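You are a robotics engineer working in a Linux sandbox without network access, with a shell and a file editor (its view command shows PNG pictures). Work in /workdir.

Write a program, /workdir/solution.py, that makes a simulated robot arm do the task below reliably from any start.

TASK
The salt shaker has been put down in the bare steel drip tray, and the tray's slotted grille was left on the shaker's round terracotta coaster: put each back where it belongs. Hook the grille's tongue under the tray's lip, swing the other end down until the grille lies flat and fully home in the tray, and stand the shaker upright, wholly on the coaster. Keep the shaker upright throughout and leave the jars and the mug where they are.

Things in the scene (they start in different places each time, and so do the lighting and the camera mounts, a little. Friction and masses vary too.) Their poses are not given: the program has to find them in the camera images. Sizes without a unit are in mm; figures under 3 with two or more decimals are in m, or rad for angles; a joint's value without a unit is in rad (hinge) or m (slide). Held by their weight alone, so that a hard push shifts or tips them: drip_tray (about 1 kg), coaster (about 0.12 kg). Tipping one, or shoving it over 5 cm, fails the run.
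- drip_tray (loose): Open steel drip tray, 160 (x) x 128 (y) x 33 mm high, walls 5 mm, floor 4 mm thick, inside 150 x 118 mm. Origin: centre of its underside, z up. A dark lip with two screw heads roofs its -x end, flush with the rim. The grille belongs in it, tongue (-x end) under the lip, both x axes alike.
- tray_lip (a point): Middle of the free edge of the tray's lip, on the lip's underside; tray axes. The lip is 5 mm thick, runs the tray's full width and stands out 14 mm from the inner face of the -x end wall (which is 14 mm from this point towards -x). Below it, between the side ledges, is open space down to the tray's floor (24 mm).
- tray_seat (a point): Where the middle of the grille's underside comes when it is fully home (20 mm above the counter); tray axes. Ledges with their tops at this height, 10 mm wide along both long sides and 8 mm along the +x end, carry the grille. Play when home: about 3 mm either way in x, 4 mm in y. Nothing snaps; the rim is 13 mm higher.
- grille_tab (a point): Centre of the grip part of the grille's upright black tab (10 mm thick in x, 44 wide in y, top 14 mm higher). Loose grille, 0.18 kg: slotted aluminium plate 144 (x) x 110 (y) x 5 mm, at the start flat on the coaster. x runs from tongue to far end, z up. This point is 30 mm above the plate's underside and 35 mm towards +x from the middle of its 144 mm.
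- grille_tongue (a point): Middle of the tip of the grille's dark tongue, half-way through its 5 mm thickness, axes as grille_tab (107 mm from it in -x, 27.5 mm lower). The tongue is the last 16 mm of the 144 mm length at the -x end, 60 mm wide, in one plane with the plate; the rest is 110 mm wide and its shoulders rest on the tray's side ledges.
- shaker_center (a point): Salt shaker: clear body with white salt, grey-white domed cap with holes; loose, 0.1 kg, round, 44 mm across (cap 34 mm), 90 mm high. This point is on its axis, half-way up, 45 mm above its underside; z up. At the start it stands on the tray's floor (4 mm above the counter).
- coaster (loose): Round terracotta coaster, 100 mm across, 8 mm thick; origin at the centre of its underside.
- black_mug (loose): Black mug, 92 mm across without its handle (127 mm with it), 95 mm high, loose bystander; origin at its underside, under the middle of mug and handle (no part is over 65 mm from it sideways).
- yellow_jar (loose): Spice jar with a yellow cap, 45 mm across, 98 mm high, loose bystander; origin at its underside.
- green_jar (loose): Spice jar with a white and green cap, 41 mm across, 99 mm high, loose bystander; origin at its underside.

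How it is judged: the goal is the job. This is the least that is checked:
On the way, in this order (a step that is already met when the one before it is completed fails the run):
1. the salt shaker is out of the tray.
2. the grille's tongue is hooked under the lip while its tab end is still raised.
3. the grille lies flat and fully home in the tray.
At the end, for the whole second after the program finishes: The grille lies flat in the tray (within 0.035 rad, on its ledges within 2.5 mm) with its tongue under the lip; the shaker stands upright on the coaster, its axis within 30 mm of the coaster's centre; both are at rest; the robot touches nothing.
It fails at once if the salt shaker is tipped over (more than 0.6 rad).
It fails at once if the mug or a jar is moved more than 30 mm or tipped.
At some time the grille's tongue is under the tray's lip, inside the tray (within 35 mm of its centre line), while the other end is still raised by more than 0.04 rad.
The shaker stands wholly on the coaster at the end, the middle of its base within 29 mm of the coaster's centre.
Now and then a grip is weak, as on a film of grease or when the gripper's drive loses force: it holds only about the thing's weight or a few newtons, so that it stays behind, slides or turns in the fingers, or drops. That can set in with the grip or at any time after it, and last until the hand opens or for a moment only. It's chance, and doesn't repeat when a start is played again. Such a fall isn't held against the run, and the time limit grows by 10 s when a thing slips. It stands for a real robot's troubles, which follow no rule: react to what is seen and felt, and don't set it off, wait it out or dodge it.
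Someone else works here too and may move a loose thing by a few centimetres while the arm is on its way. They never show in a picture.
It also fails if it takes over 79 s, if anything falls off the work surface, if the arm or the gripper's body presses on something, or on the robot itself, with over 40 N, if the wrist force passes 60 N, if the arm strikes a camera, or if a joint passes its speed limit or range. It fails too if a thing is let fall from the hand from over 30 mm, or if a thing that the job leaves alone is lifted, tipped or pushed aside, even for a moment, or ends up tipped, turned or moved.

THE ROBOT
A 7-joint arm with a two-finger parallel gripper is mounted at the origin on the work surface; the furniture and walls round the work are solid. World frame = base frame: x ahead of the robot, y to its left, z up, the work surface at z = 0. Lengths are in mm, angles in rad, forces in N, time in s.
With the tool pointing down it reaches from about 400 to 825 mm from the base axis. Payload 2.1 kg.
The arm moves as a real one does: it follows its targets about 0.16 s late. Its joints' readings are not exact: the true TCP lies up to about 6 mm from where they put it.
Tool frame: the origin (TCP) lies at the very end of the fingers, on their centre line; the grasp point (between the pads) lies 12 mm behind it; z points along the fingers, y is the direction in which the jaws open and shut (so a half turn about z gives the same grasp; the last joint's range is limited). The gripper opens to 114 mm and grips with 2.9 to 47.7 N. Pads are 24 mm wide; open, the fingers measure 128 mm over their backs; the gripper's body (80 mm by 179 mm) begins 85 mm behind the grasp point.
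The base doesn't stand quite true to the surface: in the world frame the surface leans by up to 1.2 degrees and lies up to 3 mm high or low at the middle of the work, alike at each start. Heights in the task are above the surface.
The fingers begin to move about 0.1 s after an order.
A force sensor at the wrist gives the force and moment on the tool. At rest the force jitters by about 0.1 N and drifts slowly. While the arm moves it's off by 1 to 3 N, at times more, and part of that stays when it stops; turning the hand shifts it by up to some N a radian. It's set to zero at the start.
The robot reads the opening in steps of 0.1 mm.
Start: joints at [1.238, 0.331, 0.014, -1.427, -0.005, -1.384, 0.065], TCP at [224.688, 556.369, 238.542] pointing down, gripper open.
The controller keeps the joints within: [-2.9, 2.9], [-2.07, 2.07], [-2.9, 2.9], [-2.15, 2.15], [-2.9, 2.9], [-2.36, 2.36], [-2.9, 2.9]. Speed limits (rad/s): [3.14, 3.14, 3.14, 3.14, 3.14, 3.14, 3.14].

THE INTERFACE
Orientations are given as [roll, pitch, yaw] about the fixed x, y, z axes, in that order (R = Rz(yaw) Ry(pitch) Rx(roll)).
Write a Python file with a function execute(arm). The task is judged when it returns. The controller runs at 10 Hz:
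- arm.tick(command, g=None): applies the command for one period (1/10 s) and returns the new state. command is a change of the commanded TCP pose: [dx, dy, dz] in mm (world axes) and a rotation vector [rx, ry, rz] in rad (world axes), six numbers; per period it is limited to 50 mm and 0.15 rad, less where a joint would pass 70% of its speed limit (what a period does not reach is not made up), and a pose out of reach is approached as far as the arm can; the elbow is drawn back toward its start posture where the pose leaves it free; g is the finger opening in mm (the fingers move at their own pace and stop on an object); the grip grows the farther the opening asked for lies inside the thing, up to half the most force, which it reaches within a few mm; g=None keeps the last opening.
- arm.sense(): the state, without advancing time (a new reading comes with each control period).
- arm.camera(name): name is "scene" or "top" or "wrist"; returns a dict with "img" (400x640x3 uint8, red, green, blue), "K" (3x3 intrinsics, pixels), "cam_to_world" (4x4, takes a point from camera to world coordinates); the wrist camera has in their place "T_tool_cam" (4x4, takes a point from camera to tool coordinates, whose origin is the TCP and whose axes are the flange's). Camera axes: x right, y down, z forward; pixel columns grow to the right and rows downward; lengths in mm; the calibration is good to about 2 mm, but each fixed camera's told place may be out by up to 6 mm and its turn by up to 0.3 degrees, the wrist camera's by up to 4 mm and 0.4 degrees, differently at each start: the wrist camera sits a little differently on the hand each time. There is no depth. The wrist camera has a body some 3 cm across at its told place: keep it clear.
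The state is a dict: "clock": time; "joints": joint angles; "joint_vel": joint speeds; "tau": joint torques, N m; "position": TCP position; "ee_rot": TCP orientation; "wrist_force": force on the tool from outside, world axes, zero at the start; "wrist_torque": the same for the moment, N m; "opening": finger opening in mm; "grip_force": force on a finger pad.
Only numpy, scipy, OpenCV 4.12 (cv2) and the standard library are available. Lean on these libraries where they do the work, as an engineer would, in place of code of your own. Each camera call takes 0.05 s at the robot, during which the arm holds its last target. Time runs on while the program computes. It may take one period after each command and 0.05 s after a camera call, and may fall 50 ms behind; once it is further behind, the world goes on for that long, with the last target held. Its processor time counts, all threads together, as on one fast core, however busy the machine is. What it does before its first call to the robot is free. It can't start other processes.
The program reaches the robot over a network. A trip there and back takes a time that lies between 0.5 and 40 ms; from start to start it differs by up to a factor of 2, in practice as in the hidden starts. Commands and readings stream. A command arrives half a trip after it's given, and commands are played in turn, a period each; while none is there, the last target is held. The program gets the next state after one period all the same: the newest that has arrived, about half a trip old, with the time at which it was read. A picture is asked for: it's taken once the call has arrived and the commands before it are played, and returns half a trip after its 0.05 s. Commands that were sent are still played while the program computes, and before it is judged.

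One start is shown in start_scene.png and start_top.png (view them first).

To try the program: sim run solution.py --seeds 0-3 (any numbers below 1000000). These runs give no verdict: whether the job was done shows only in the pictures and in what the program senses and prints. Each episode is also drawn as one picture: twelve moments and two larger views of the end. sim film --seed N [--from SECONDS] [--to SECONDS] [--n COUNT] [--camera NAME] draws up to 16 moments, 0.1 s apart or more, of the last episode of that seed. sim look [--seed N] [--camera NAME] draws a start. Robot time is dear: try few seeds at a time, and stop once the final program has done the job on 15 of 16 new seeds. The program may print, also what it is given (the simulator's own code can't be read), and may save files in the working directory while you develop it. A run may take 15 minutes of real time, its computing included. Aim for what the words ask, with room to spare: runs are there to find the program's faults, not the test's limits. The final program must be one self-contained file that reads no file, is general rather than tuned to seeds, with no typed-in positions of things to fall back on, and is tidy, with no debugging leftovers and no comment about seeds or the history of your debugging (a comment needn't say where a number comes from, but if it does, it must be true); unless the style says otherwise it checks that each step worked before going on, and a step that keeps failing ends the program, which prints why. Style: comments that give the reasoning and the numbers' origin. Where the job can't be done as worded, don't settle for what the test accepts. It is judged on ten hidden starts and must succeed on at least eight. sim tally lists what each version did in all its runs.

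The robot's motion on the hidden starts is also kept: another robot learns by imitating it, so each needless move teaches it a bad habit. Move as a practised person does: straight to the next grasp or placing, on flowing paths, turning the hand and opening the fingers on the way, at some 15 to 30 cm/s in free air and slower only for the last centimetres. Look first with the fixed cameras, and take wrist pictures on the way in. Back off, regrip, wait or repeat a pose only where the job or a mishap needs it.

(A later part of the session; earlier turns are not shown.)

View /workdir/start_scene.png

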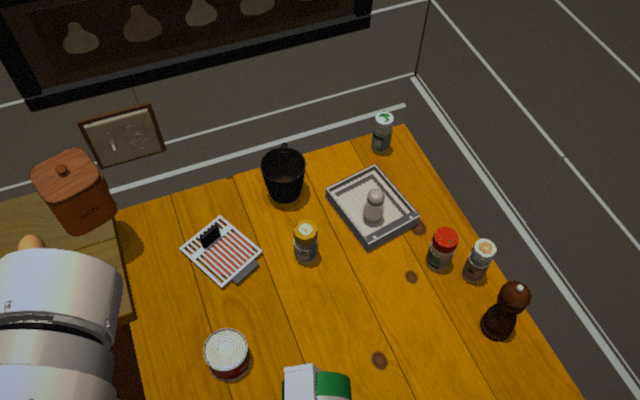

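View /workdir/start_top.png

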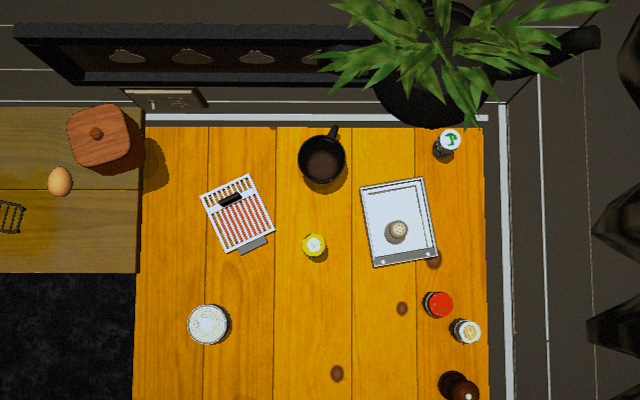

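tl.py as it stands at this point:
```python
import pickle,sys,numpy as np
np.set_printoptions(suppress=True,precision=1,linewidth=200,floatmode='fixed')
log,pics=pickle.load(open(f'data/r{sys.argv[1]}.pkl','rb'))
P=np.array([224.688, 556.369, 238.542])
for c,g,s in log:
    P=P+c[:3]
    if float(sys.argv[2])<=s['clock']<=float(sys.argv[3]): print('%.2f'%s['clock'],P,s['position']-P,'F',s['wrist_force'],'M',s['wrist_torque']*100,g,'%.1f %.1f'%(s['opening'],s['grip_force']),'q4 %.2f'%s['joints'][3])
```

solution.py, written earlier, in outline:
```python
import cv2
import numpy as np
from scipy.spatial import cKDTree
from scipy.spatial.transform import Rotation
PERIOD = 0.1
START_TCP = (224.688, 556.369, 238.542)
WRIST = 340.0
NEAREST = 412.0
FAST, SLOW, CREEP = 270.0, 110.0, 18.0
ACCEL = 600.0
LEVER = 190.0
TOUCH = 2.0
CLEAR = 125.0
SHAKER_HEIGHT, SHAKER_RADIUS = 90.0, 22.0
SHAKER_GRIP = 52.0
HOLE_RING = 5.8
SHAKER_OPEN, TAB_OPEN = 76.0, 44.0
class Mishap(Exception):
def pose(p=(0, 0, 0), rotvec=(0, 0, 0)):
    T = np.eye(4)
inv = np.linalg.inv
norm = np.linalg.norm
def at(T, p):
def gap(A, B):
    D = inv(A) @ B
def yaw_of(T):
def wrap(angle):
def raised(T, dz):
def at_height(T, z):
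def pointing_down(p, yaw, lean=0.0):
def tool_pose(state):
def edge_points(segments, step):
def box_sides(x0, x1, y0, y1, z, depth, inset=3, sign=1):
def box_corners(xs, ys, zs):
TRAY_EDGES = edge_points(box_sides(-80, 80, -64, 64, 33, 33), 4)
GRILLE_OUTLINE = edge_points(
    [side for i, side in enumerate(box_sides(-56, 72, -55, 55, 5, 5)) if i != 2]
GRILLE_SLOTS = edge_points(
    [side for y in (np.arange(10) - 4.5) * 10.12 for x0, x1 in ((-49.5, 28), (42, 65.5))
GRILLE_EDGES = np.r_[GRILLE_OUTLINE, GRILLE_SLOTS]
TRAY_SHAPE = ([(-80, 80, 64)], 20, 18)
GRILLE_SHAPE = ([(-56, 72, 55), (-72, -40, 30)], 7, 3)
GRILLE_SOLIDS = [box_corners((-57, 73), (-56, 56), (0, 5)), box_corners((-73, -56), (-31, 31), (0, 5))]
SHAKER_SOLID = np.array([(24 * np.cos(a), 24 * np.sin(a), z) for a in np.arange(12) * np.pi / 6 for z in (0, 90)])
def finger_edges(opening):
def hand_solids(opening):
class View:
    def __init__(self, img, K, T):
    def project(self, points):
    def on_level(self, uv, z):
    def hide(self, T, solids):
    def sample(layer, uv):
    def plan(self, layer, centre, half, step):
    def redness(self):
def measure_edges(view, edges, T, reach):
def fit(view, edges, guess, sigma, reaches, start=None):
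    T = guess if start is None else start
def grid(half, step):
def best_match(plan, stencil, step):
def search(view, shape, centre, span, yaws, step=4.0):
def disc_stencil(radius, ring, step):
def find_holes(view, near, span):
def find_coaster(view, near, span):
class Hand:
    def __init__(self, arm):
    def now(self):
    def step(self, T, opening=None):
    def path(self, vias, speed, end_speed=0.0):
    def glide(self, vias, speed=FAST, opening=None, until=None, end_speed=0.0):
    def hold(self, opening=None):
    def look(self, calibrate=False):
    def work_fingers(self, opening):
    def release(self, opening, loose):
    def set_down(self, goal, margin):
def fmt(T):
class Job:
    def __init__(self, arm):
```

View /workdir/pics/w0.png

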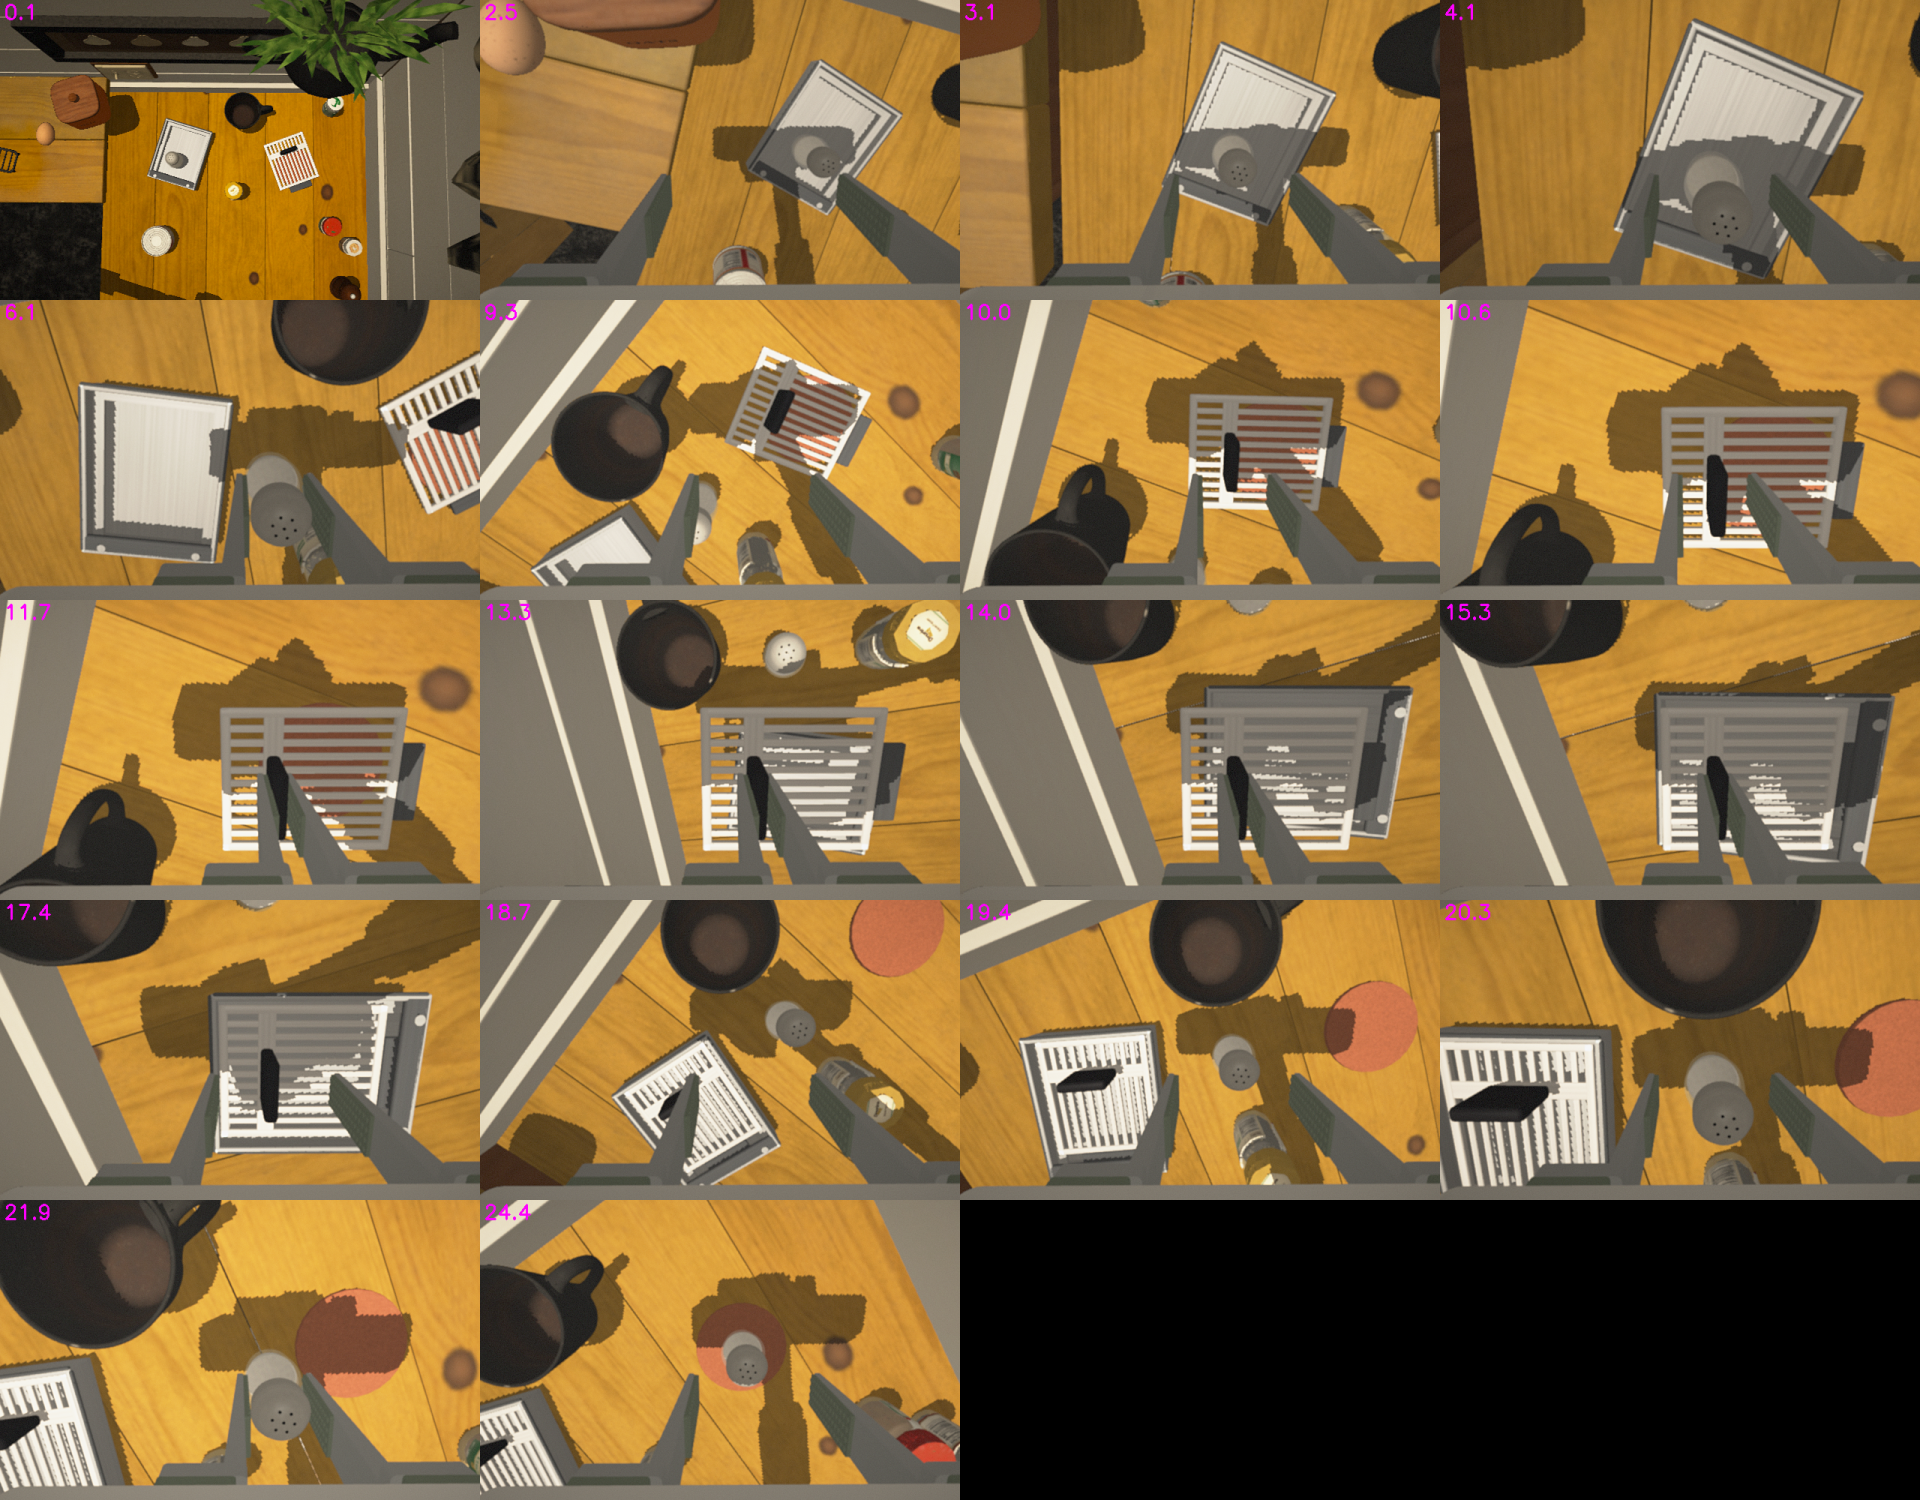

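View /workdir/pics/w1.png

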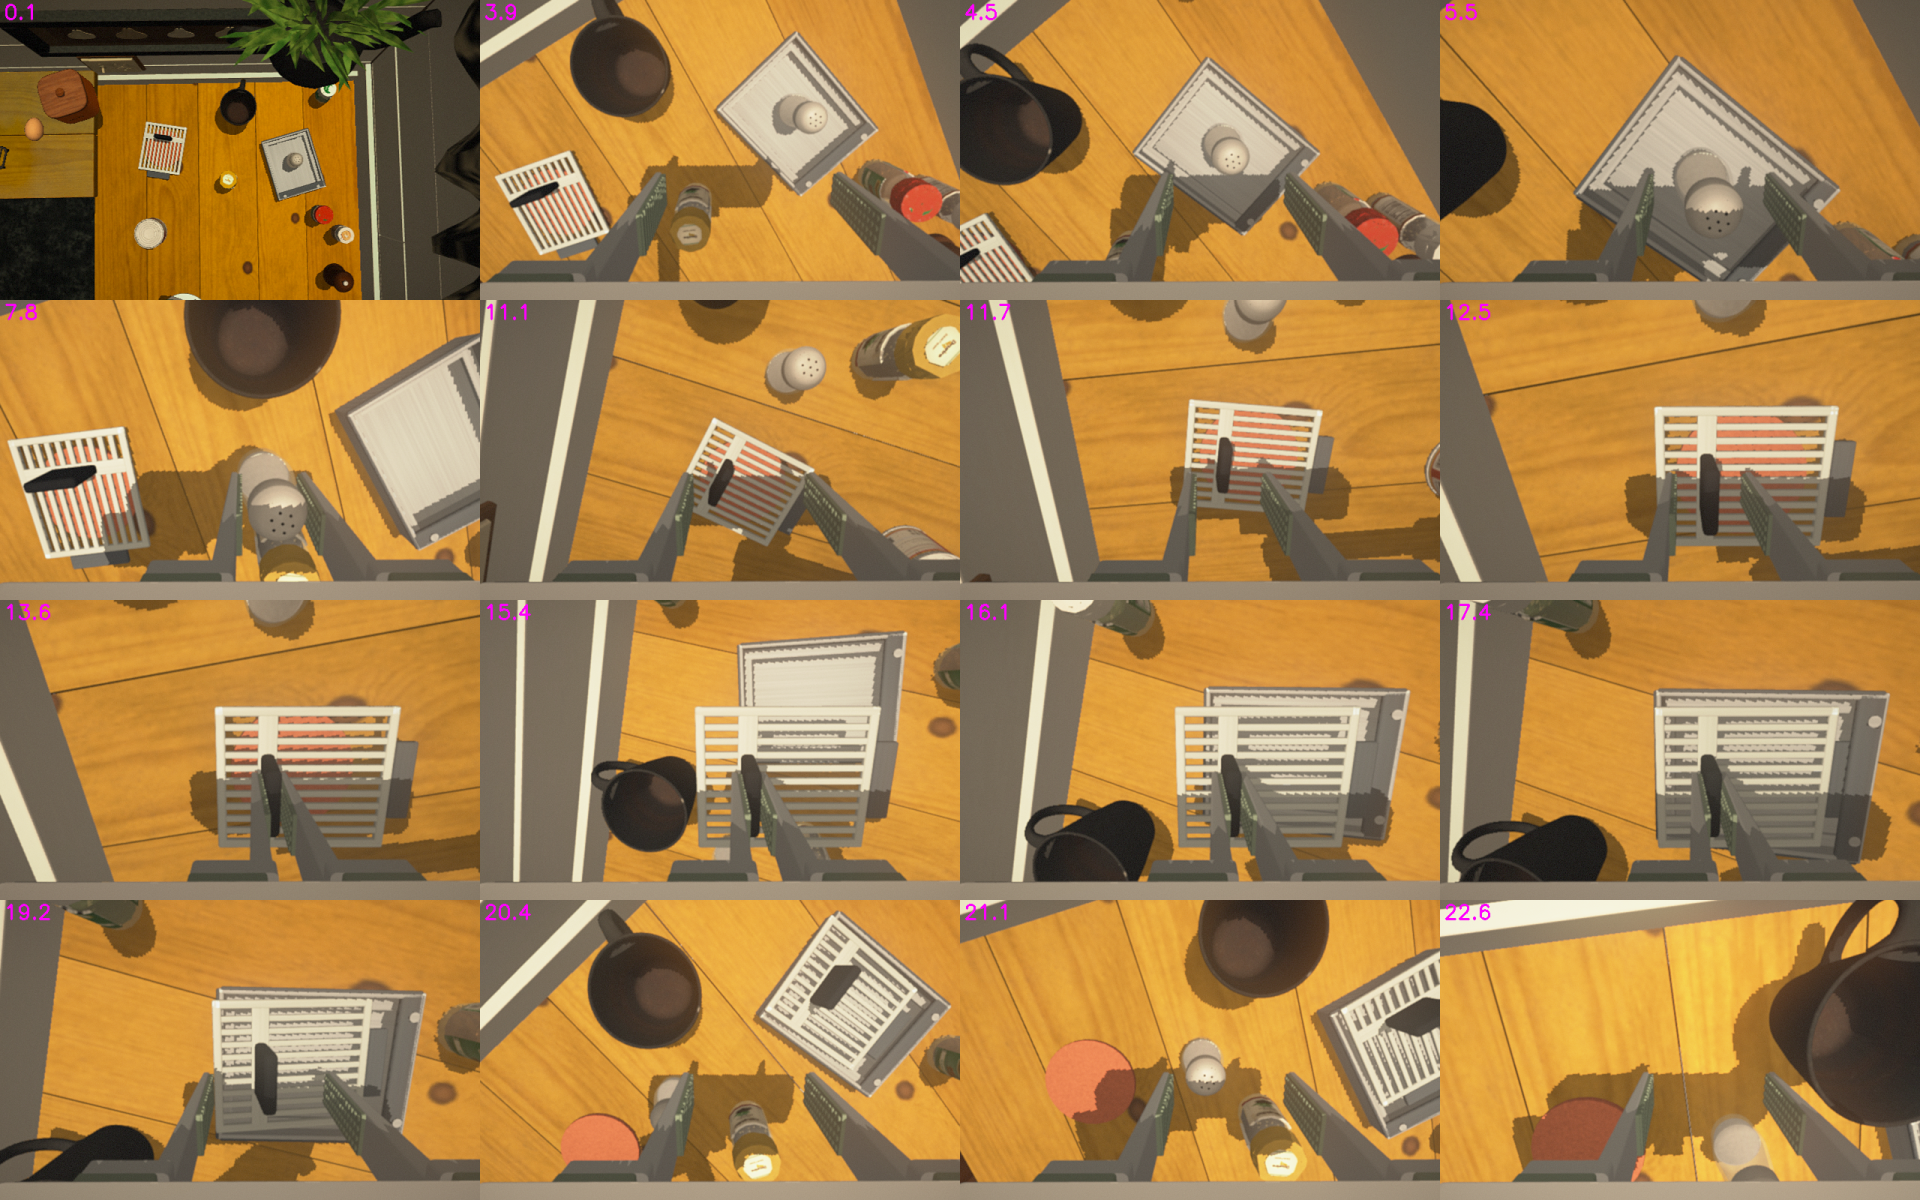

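```bash
cd /workdir; cat > rp.py <<'E'
import solution as S
from solution import *
import pickle,sys
np.set_printoptions(precision=2,suppress=True,linewidth=200)
class B:
    def sense(s): return s.p[4]
    def camera(s,n): return s.p[3]
def views(seed):
    log,pics=pickle.load(open(f'data/r{seed}.pkl','rb'))
    b=B();b.p=pics[0];h=Hand(b);out={}
    for i,p in enumerate([p for p in pics if p[0]=='wrist']):
        b.p=p;h.state=p[2];out[round(p[4]['clock'],1)]=h.look(i==0)
    return out
def draw(v,items,k=3,crop=(200,100,640,400)):
    im=cv2.resize(v.img[...,::-1],None,fx=k,fy=k,interpolation=cv2.INTER_CUBIC)
    for T,E,col in items:
        p=E[:,:3].copy();eye=at(inv(T),v.T[:3,3]);p[:,2]-=E[:,9]*(np.sum((eye-p)*E[:,6:9],1)>0)
        for u in v.project(at(T,p)): cv2.circle(im,tuple(((u+.5)*k).astype(int).tolist()),1,col,-1)
    return im[crop[1]*k:crop[3]*k,crop[0]*k:crop[2]*k]
def P(x): 
    return pose(x[:3],Rotation.from_euler('xyz',np.radians(x[3:])).as_rotvec())
E
cat > t5.py <<'E'
from rp import *
V=views(1);T=P([403.4,-287.8,2.5,.1,-.2,16.4]);H=P([-.1,34.8,17.1,180,.2,-90.1])
ims=[draw(V[t],[(T,TRAY_EDGES,(0,0,255)),(V[t].tool@H,GRILLE_OUTLINE,(0,255,0))],2,(160,80,640,400)) for t in (5.5,16.1,17.4,19.2)]
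cv2.imwrite('pics/a.png',np.vstack([np.hstack(ims[:2]),np.hstack(ims[2:])]))
for t in (3.9,4.5,5.5,7.8,15.4,16.1,17.4,19.2,20.4,21.1):
    v=V[t]
    if 13<t<18: v.hide(v.tool@H,GRILLE_SOLIDS)
    A,s=fit(v,TRAY_EDGES,T,(30,30,10,.03,.03,.2),(14,7,3,2));print(t,fmt(A),s,fmt(inv(A)@v.tool@H))
E
python3 t5.py; python3 tl.py 0 20.3 22.2;python3 tl.py 0 4.2 7.5
```

View /workdir/pics/a.png

```text
mount [-1.1  -2.06 -1.31  0.    0.   -0.  ] 0.84
3.9 [ 399.7 -287.7    0.5   -2.5   -1.    16.3] 0.8582089552238806 [ 16.   37.1 172.6   2.9  -1.4  46. ]
4.5 [ 401.5 -286.6   -0.1    2.    -1.5   16.1] 1.0 [-15.1 -16.7 123.1  -0.9   2.2  39.2]
5.5 [ 402.2 -287.4    0.3    1.8   -1.2   16.2] 0.9357798165137615 [-20.4 -27.8  32.   -0.6   1.8  38.3]
7.8 [ 400.9 -287.9   -2.4    0.8   -0.9   16.6] 1.0 [ 64.8 118.9  75.2   0.4   0.9  58.1]
15.4 [ 401.8 -287.6   -1.5    1.    -0.4   16.3] 1.0 [ 31.3  47.  132.   -0.3  -9.6  -3. ]
16.1 [ 401.6 -288.1   -1.4    1.4    0.7   16.2] 1.0 [ 18.2   2.7  70.9  -1.2 -12.4   0.5]
17.4 [ 401.3 -287.5   -1.4    1.4   -0.2   15.9] 1.0 [  2.7   1.3  35.4  -1.1 -11.4   0.5]
19.2 [ 399.1 -289.2    1.9    1.2    0.4   15. ] 0.9351851851851852 [ 3.4  1.9 47.2 -1.  -0.4  1.4]
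20.4 [ 396.2 -289.7   -0.1   -0.    -2.3   15.7] 0.8970588235294118 [ 54.2  81.4 125.9   1.3   1.5  35. ]
21.1 [ 395.6 -291.3   -1.8    0.7   -0.9   15.2] 1.0 [ 84.9 146.2 105.4   0.1   0.8  59.6]
20.38 [ 456.2 -117.6   39.8] [0.3 0.4 0.4] F [ 2.6 -3.4 -0.0] M [-12.5  -8.3  -3.4] 25 76.0 0.0 q4 -2.00
20.48 [ 456.2 -117.6   39.8] [ 0.2 -0.1  0.2] F [ 2.7 -3.3 -0.1] M [-12.2 -10.0  -3.5] 25 70.5 0.0 q4 -2.00
20.58 [ 456.2 -117.6   39.8] [ 0.0 -0.5  0.1] F [ 2.8 -3.2 -0.0] M [-12.4  -9.5  -3.3] 25 58.1 0.0 q4 -2.00
20.68 [ 456.2 -117.6   39.8] [-0.1 -0.5  0.1] F [ 2.8 -3.3 -0.1] M [-13.0 -10.7  -3.9] 25 44.8 0.0 q4 -2.00
20.78 [ 456.2 -117.6   39.8] [-0.1 -0.4 -0.0] F [ 2.5 -3.4 -0.0] M [-15.9  -9.4  -4.0] 25 38.5 23.6 q4 -2.00
20.88 [ 456.2 -117.6   39.8] [-0.1 -0.4 -0.0] F [ 2.5 -3.5  0.4] M [-17.8  -8.1  -4.4] 25 38.5 23.6 q4 -2.00
20.98 [ 456.2 -117.6   42.8] [-0.2 -0.4 -3.0] F [ 2.5 -3.7  2.1] M [-19.8  -7.0  -4.1] None 38.9 9.6 q4 -2.00
21.08 [ 456.1 -117.6   51.7] [ -0.2  -0.4 -11.8] F [ 2.5 -3.8  1.8] M [-21.4  -5.9  -4.5] None 38.9 9.3 q4 -2.00
21.18 [ 455.4 -121.2   61.6] [ -0.6   3.6 -17.5] F [ 2.3 -3.4  1.8] M [-16.8  -7.8  -4.2] None 37.7 9.3 q4 -1.99
21.28 [ 453.4 -131.2   64.7] [  0.1  13.1 -12.9] F [ 2.4 -2.1 -1.1] M [-9.2 -7.6 -3.3] None 37.1 23.5 q4 -1.99
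21.38 [ 450.3 -147.2   64.7] [ 2.4 23.9 -5.7] F [ 2.3 -2.4 -1.1] M [ -5.7 -10.7  -3.8] None 37.1 23.5 q4 -1.98
21.48 [ 446.6 -165.5   64.7] [ 5.6 30.1 -2.0] F [ 2.4 -2.9 -1.4] M [ -7.5 -10.0  -4.4] None 37.1 23.5 q4 -1.97
21.58 [ 443.0 -183.8   64.7] [ 7.1 31.8  0.6] F [ 2.1 -2.8 -1.1] M [-11.5 -10.6  -3.7] None 37.1 23.5 q4 -1.96
21.68 [ 439.4 -202.1   64.7] [ 6.9 32.1  1.0] F [ 2.5 -2.9 -1.0] M [-12.9  -8.4  -3.3] None 37.1 23.5 q4 -1.95
21.78 [ 435.7 -220.4   64.7] [ 6.4 32.1  0.8] F [ 2.7 -2.7 -1.1] M [-12.3  -8.8  -3.9] None 37.1 23.5 q4 -1.94
21.97 [ 433.9 -229.9   64.7] [ 2.1 11.2  0.4] F [ 1.6 -4.3 -1.0] M [-22.3  -4.7  -3.8] None 37.1 23.5 q4 -1.92
22.07 [ 432.1 -239.3   64.4] [ 3.8 15.6  0.4] F [ 2.5 -4.2 -0.7] M [-18.1  -6.6  -4.4] None 37.1 23.5 q4 -1.92
22.17 [ 430.4 -248.8   63.9] [ 3.2 17.9  0.6] F [ 2.2 -3.7 -1.4] M [-15.8  -7.5  -4.5] None 37.1 23.5 q4 -1.91
4.22 [436.2  44.5  47.8] [ 0.1 -0.0  0.4] F [ 2.6 -2.0  0.0] M [-7.5 -8.2 -3.4] 25 76.0 0.0 q4 -2.02
4.32 [436.2  44.5  47.8] [ 0.1 -0.0  0.2] F [ 2.5 -2.0 -0.2] M [-8.0 -9.1 -2.5] 25 70.5 0.0 q4 -2.02
4.42 [436.2  44.5  47.8] [0.1 0.0 0.1] F [ 2.4 -2.0 -0.2] M [-8.2 -8.7 -3.1] 25 58.1 0.0 q4 -2.02
4.52 [436.2  44.5  47.8] [ 0.1 -0.0  0.1] F [ 2.4 -2.1 -0.2] M [-7.3 -8.7 -2.2] 25 44.8 0.0 q4 -2.02
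4.62 [436.2  44.5  47.8] [0.1 0.1 0.0] F [ 2.2 -2.2 -0.5] M [-9.4 -8.4 -2.4] 25 38.2 23.6 q4 -2.02
4.72 [436.2  44.5  47.8] [0.1 0.0 0.0] F [ 2.2 -2.0 -0.4] M [-4.6 -7.7 -3.2] 25 38.2 23.6 q4 -2.02
4.82 [436.2  44.5  50.7] [ 0.1  0.0 -2.9] F [ 2.3 -2.1 -0.5] M [-5.9 -7.9 -2.4] None 38.2 23.6 q4 -2.02
4.92 [436.2  44.5  59.3] [ -0.2  -0.1 -11.4] F [ 3.3 -1.9 -1.3] M [ -6.8 -17.4  -2.7] None 38.2 23.5 q4 -2.02
5.02 [436.2  44.5  73.4] [ -4.4  -0.5 -22.2] F [ 2.4 -2.3 -2.2] M [-6.5 -7.4 -2.8] None 38.2 23.5 q4 -2.02
5.12 [436.3  43.8  86.4] [ -3.9   0.4 -24.7] F [ 1.7 -2.2 -1.8] M [-7.9 -7.7 -3.0] None 38.2 23.5 q4 -2.01
5.22 [437.0  38.0  93.6] [ -0.6   6.3 -18.5] F [ 3.1 -2.4 -0.8] M [ -5.0 -10.3  -2.8] None 38.2 23.5 q4 -1.99
5.32 [438.4  25.8  94.8] [-1.2 15.7 -8.8] F [ 2.5 -2.0 -1.6] M [-7.9 -6.4 -2.4] None 38.2 23.5 q4 -1.98
5.42 [440.5   8.7  94.8] [-2.4 25.8 -3.1] F [ 1.9 -1.3 -1.6] M [-2.5 -7.0 -1.8] None 38.2 23.5 q4 -1.97
5.52 [442.6  -9.3  94.8] [-3.1 30.3 -0.4] F [ 1.8 -2.5 -0.3] M [-5.6 -7.2 -2.3] None 38.2 23.5 q4 -1.97
5.62 [444.8 -27.2  94.8] [-3.2 31.6  0.8] F [ 2.0 -1.9 -1.0] M [-8.2 -8.3 -1.8] None 38.2 23.5 q4 -1.96
5.72 [446.9 -45.2  94.8] [-3.4 31.7  0.8] F [ 2.8 -3.2 -0.7] M [-8.7 -8.7 -3.3] None 38.2 23.5 q4 -1.95
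5.82 [449.1 -63.2  94.8] [-3.5 31.7  0.7] F [ 2.5 -3.0 -0.9] M [-9.7 -7.5 -2.5] None 38.2 23.5 q4 -1.95
5.92 [451.2 -81.2  94.8] [-3.5 31.7  0.7] F [ 2.9 -3.2 -0.8] M [-10.5  -8.7  -4.3] None 38.2 23.5 q4 -1.93
6.02 [453.3 -98.7  92.6] [-3.4 31.1  2.7] F [ 2.3 -2.6 -0.7] M [-9.0 -7.6 -2.8] None 38.2 23.5 q4 -1.92
6.20 [ 454.4 -107.4   88.8] [-2.3 10.8  5.0] F [ 2.1 -4.7 -0.6] M [-28.9  -3.8  -3.3] None 38.2 23.5 q4 -1.91
6.30 [ 455.0 -112.3   79.9] [-2.2 11.1 11.4] F [ 2.2 -2.5 -0.7] M [ -2.0 -10.4  -2.7] None 38.2 23.5 q4 -1.90
6.40 [ 455.3 -115.1   70.0] [-1.9  6.9 16.1] F [ 2.2 -3.4 -1.3] M [-14.7  -8.5  -3.1] None 38.2 23.5 q4 -1.90
6.50 [ 455.6 -117.2   60.0] [ 2.1  4.1 18.7] F [ 1.8 -3.6 -1.2] M [-12.7  -8.5  -4.0] None 38.2 23.5 q4 -1.90
6.60 [ 455.6 -117.7   52.8] [ 2.3  2.3 16.0] F [ 2.3 -3.7 -1.4] M [-12.1  -8.1  -3.7] None 38.2 23.5 q4 -1.91
6.70 [ 455.6 -117.7   49.1] [ 0.3  1.2 10.5] F [ 3.2 -3.2 -1.2] M [-12.4  -8.9  -3.0] None 38.2 23.5 q4 -1.92
6.80 [ 455.6 -117.7   47.3] [-0.8  0.8  6.0] F [ 2.0 -3.2 -1.6] M [-9.9 -6.6 -3.6] None 38.2 23.5 q4 -1.93
6.90 [ 455.6 -117.7   45.6] [-0.4  0.4  4.1] F [ 2.3 -3.2 -0.5] M [-11.5  -8.8  -3.6] None 38.2 23.5 q4 -1.93
7.00 [ 455.6 -117.7   43.8] [-0.2  0.4  3.5] F [ 2.3 -3.1 -1.2] M [-11.6  -8.4  -3.2] None 38.2 23.5 q4 -1.94
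7.10 [ 455.6 -117.7   42.0] [-0.0  0.4  3.4] F [ 2.4 -2.9 -1.0] M [-10.1  -8.2  -3.5] None 38.2 23.5 q4 -1.94
7.20 [ 455.6 -117.7   40.2] [-0.0  0.2  3.3] F [ 2.5 -2.9 -1.2] M [-10.1  -9.3  -3.6] None 38.2 23.5 q4 -1.94
7.30 [ 455.6 -117.7   38.5] [-0.0  0.1  3.2] F [ 2.6 -3.4 -1.3] M [-12.5  -8.9  -4.1] None 38.2 23.5 q4 -1.94
7.40 [ 455.6 -117.7   36.9] [ 0.3 -0.0  3.5] F [ 2.0 -2.9  4.8] M [ 2.6  5.0 -3.7] None 38.2 23.9 q4 -1.94
7.50 [ 455.6 -117.7   40.4] [ 0.8 -0.2 -0.1] F [ 0.5 -1.8 12.7] M [29.7 37.3 -2.4] None 38.2 24.5 q4 -1.94
```

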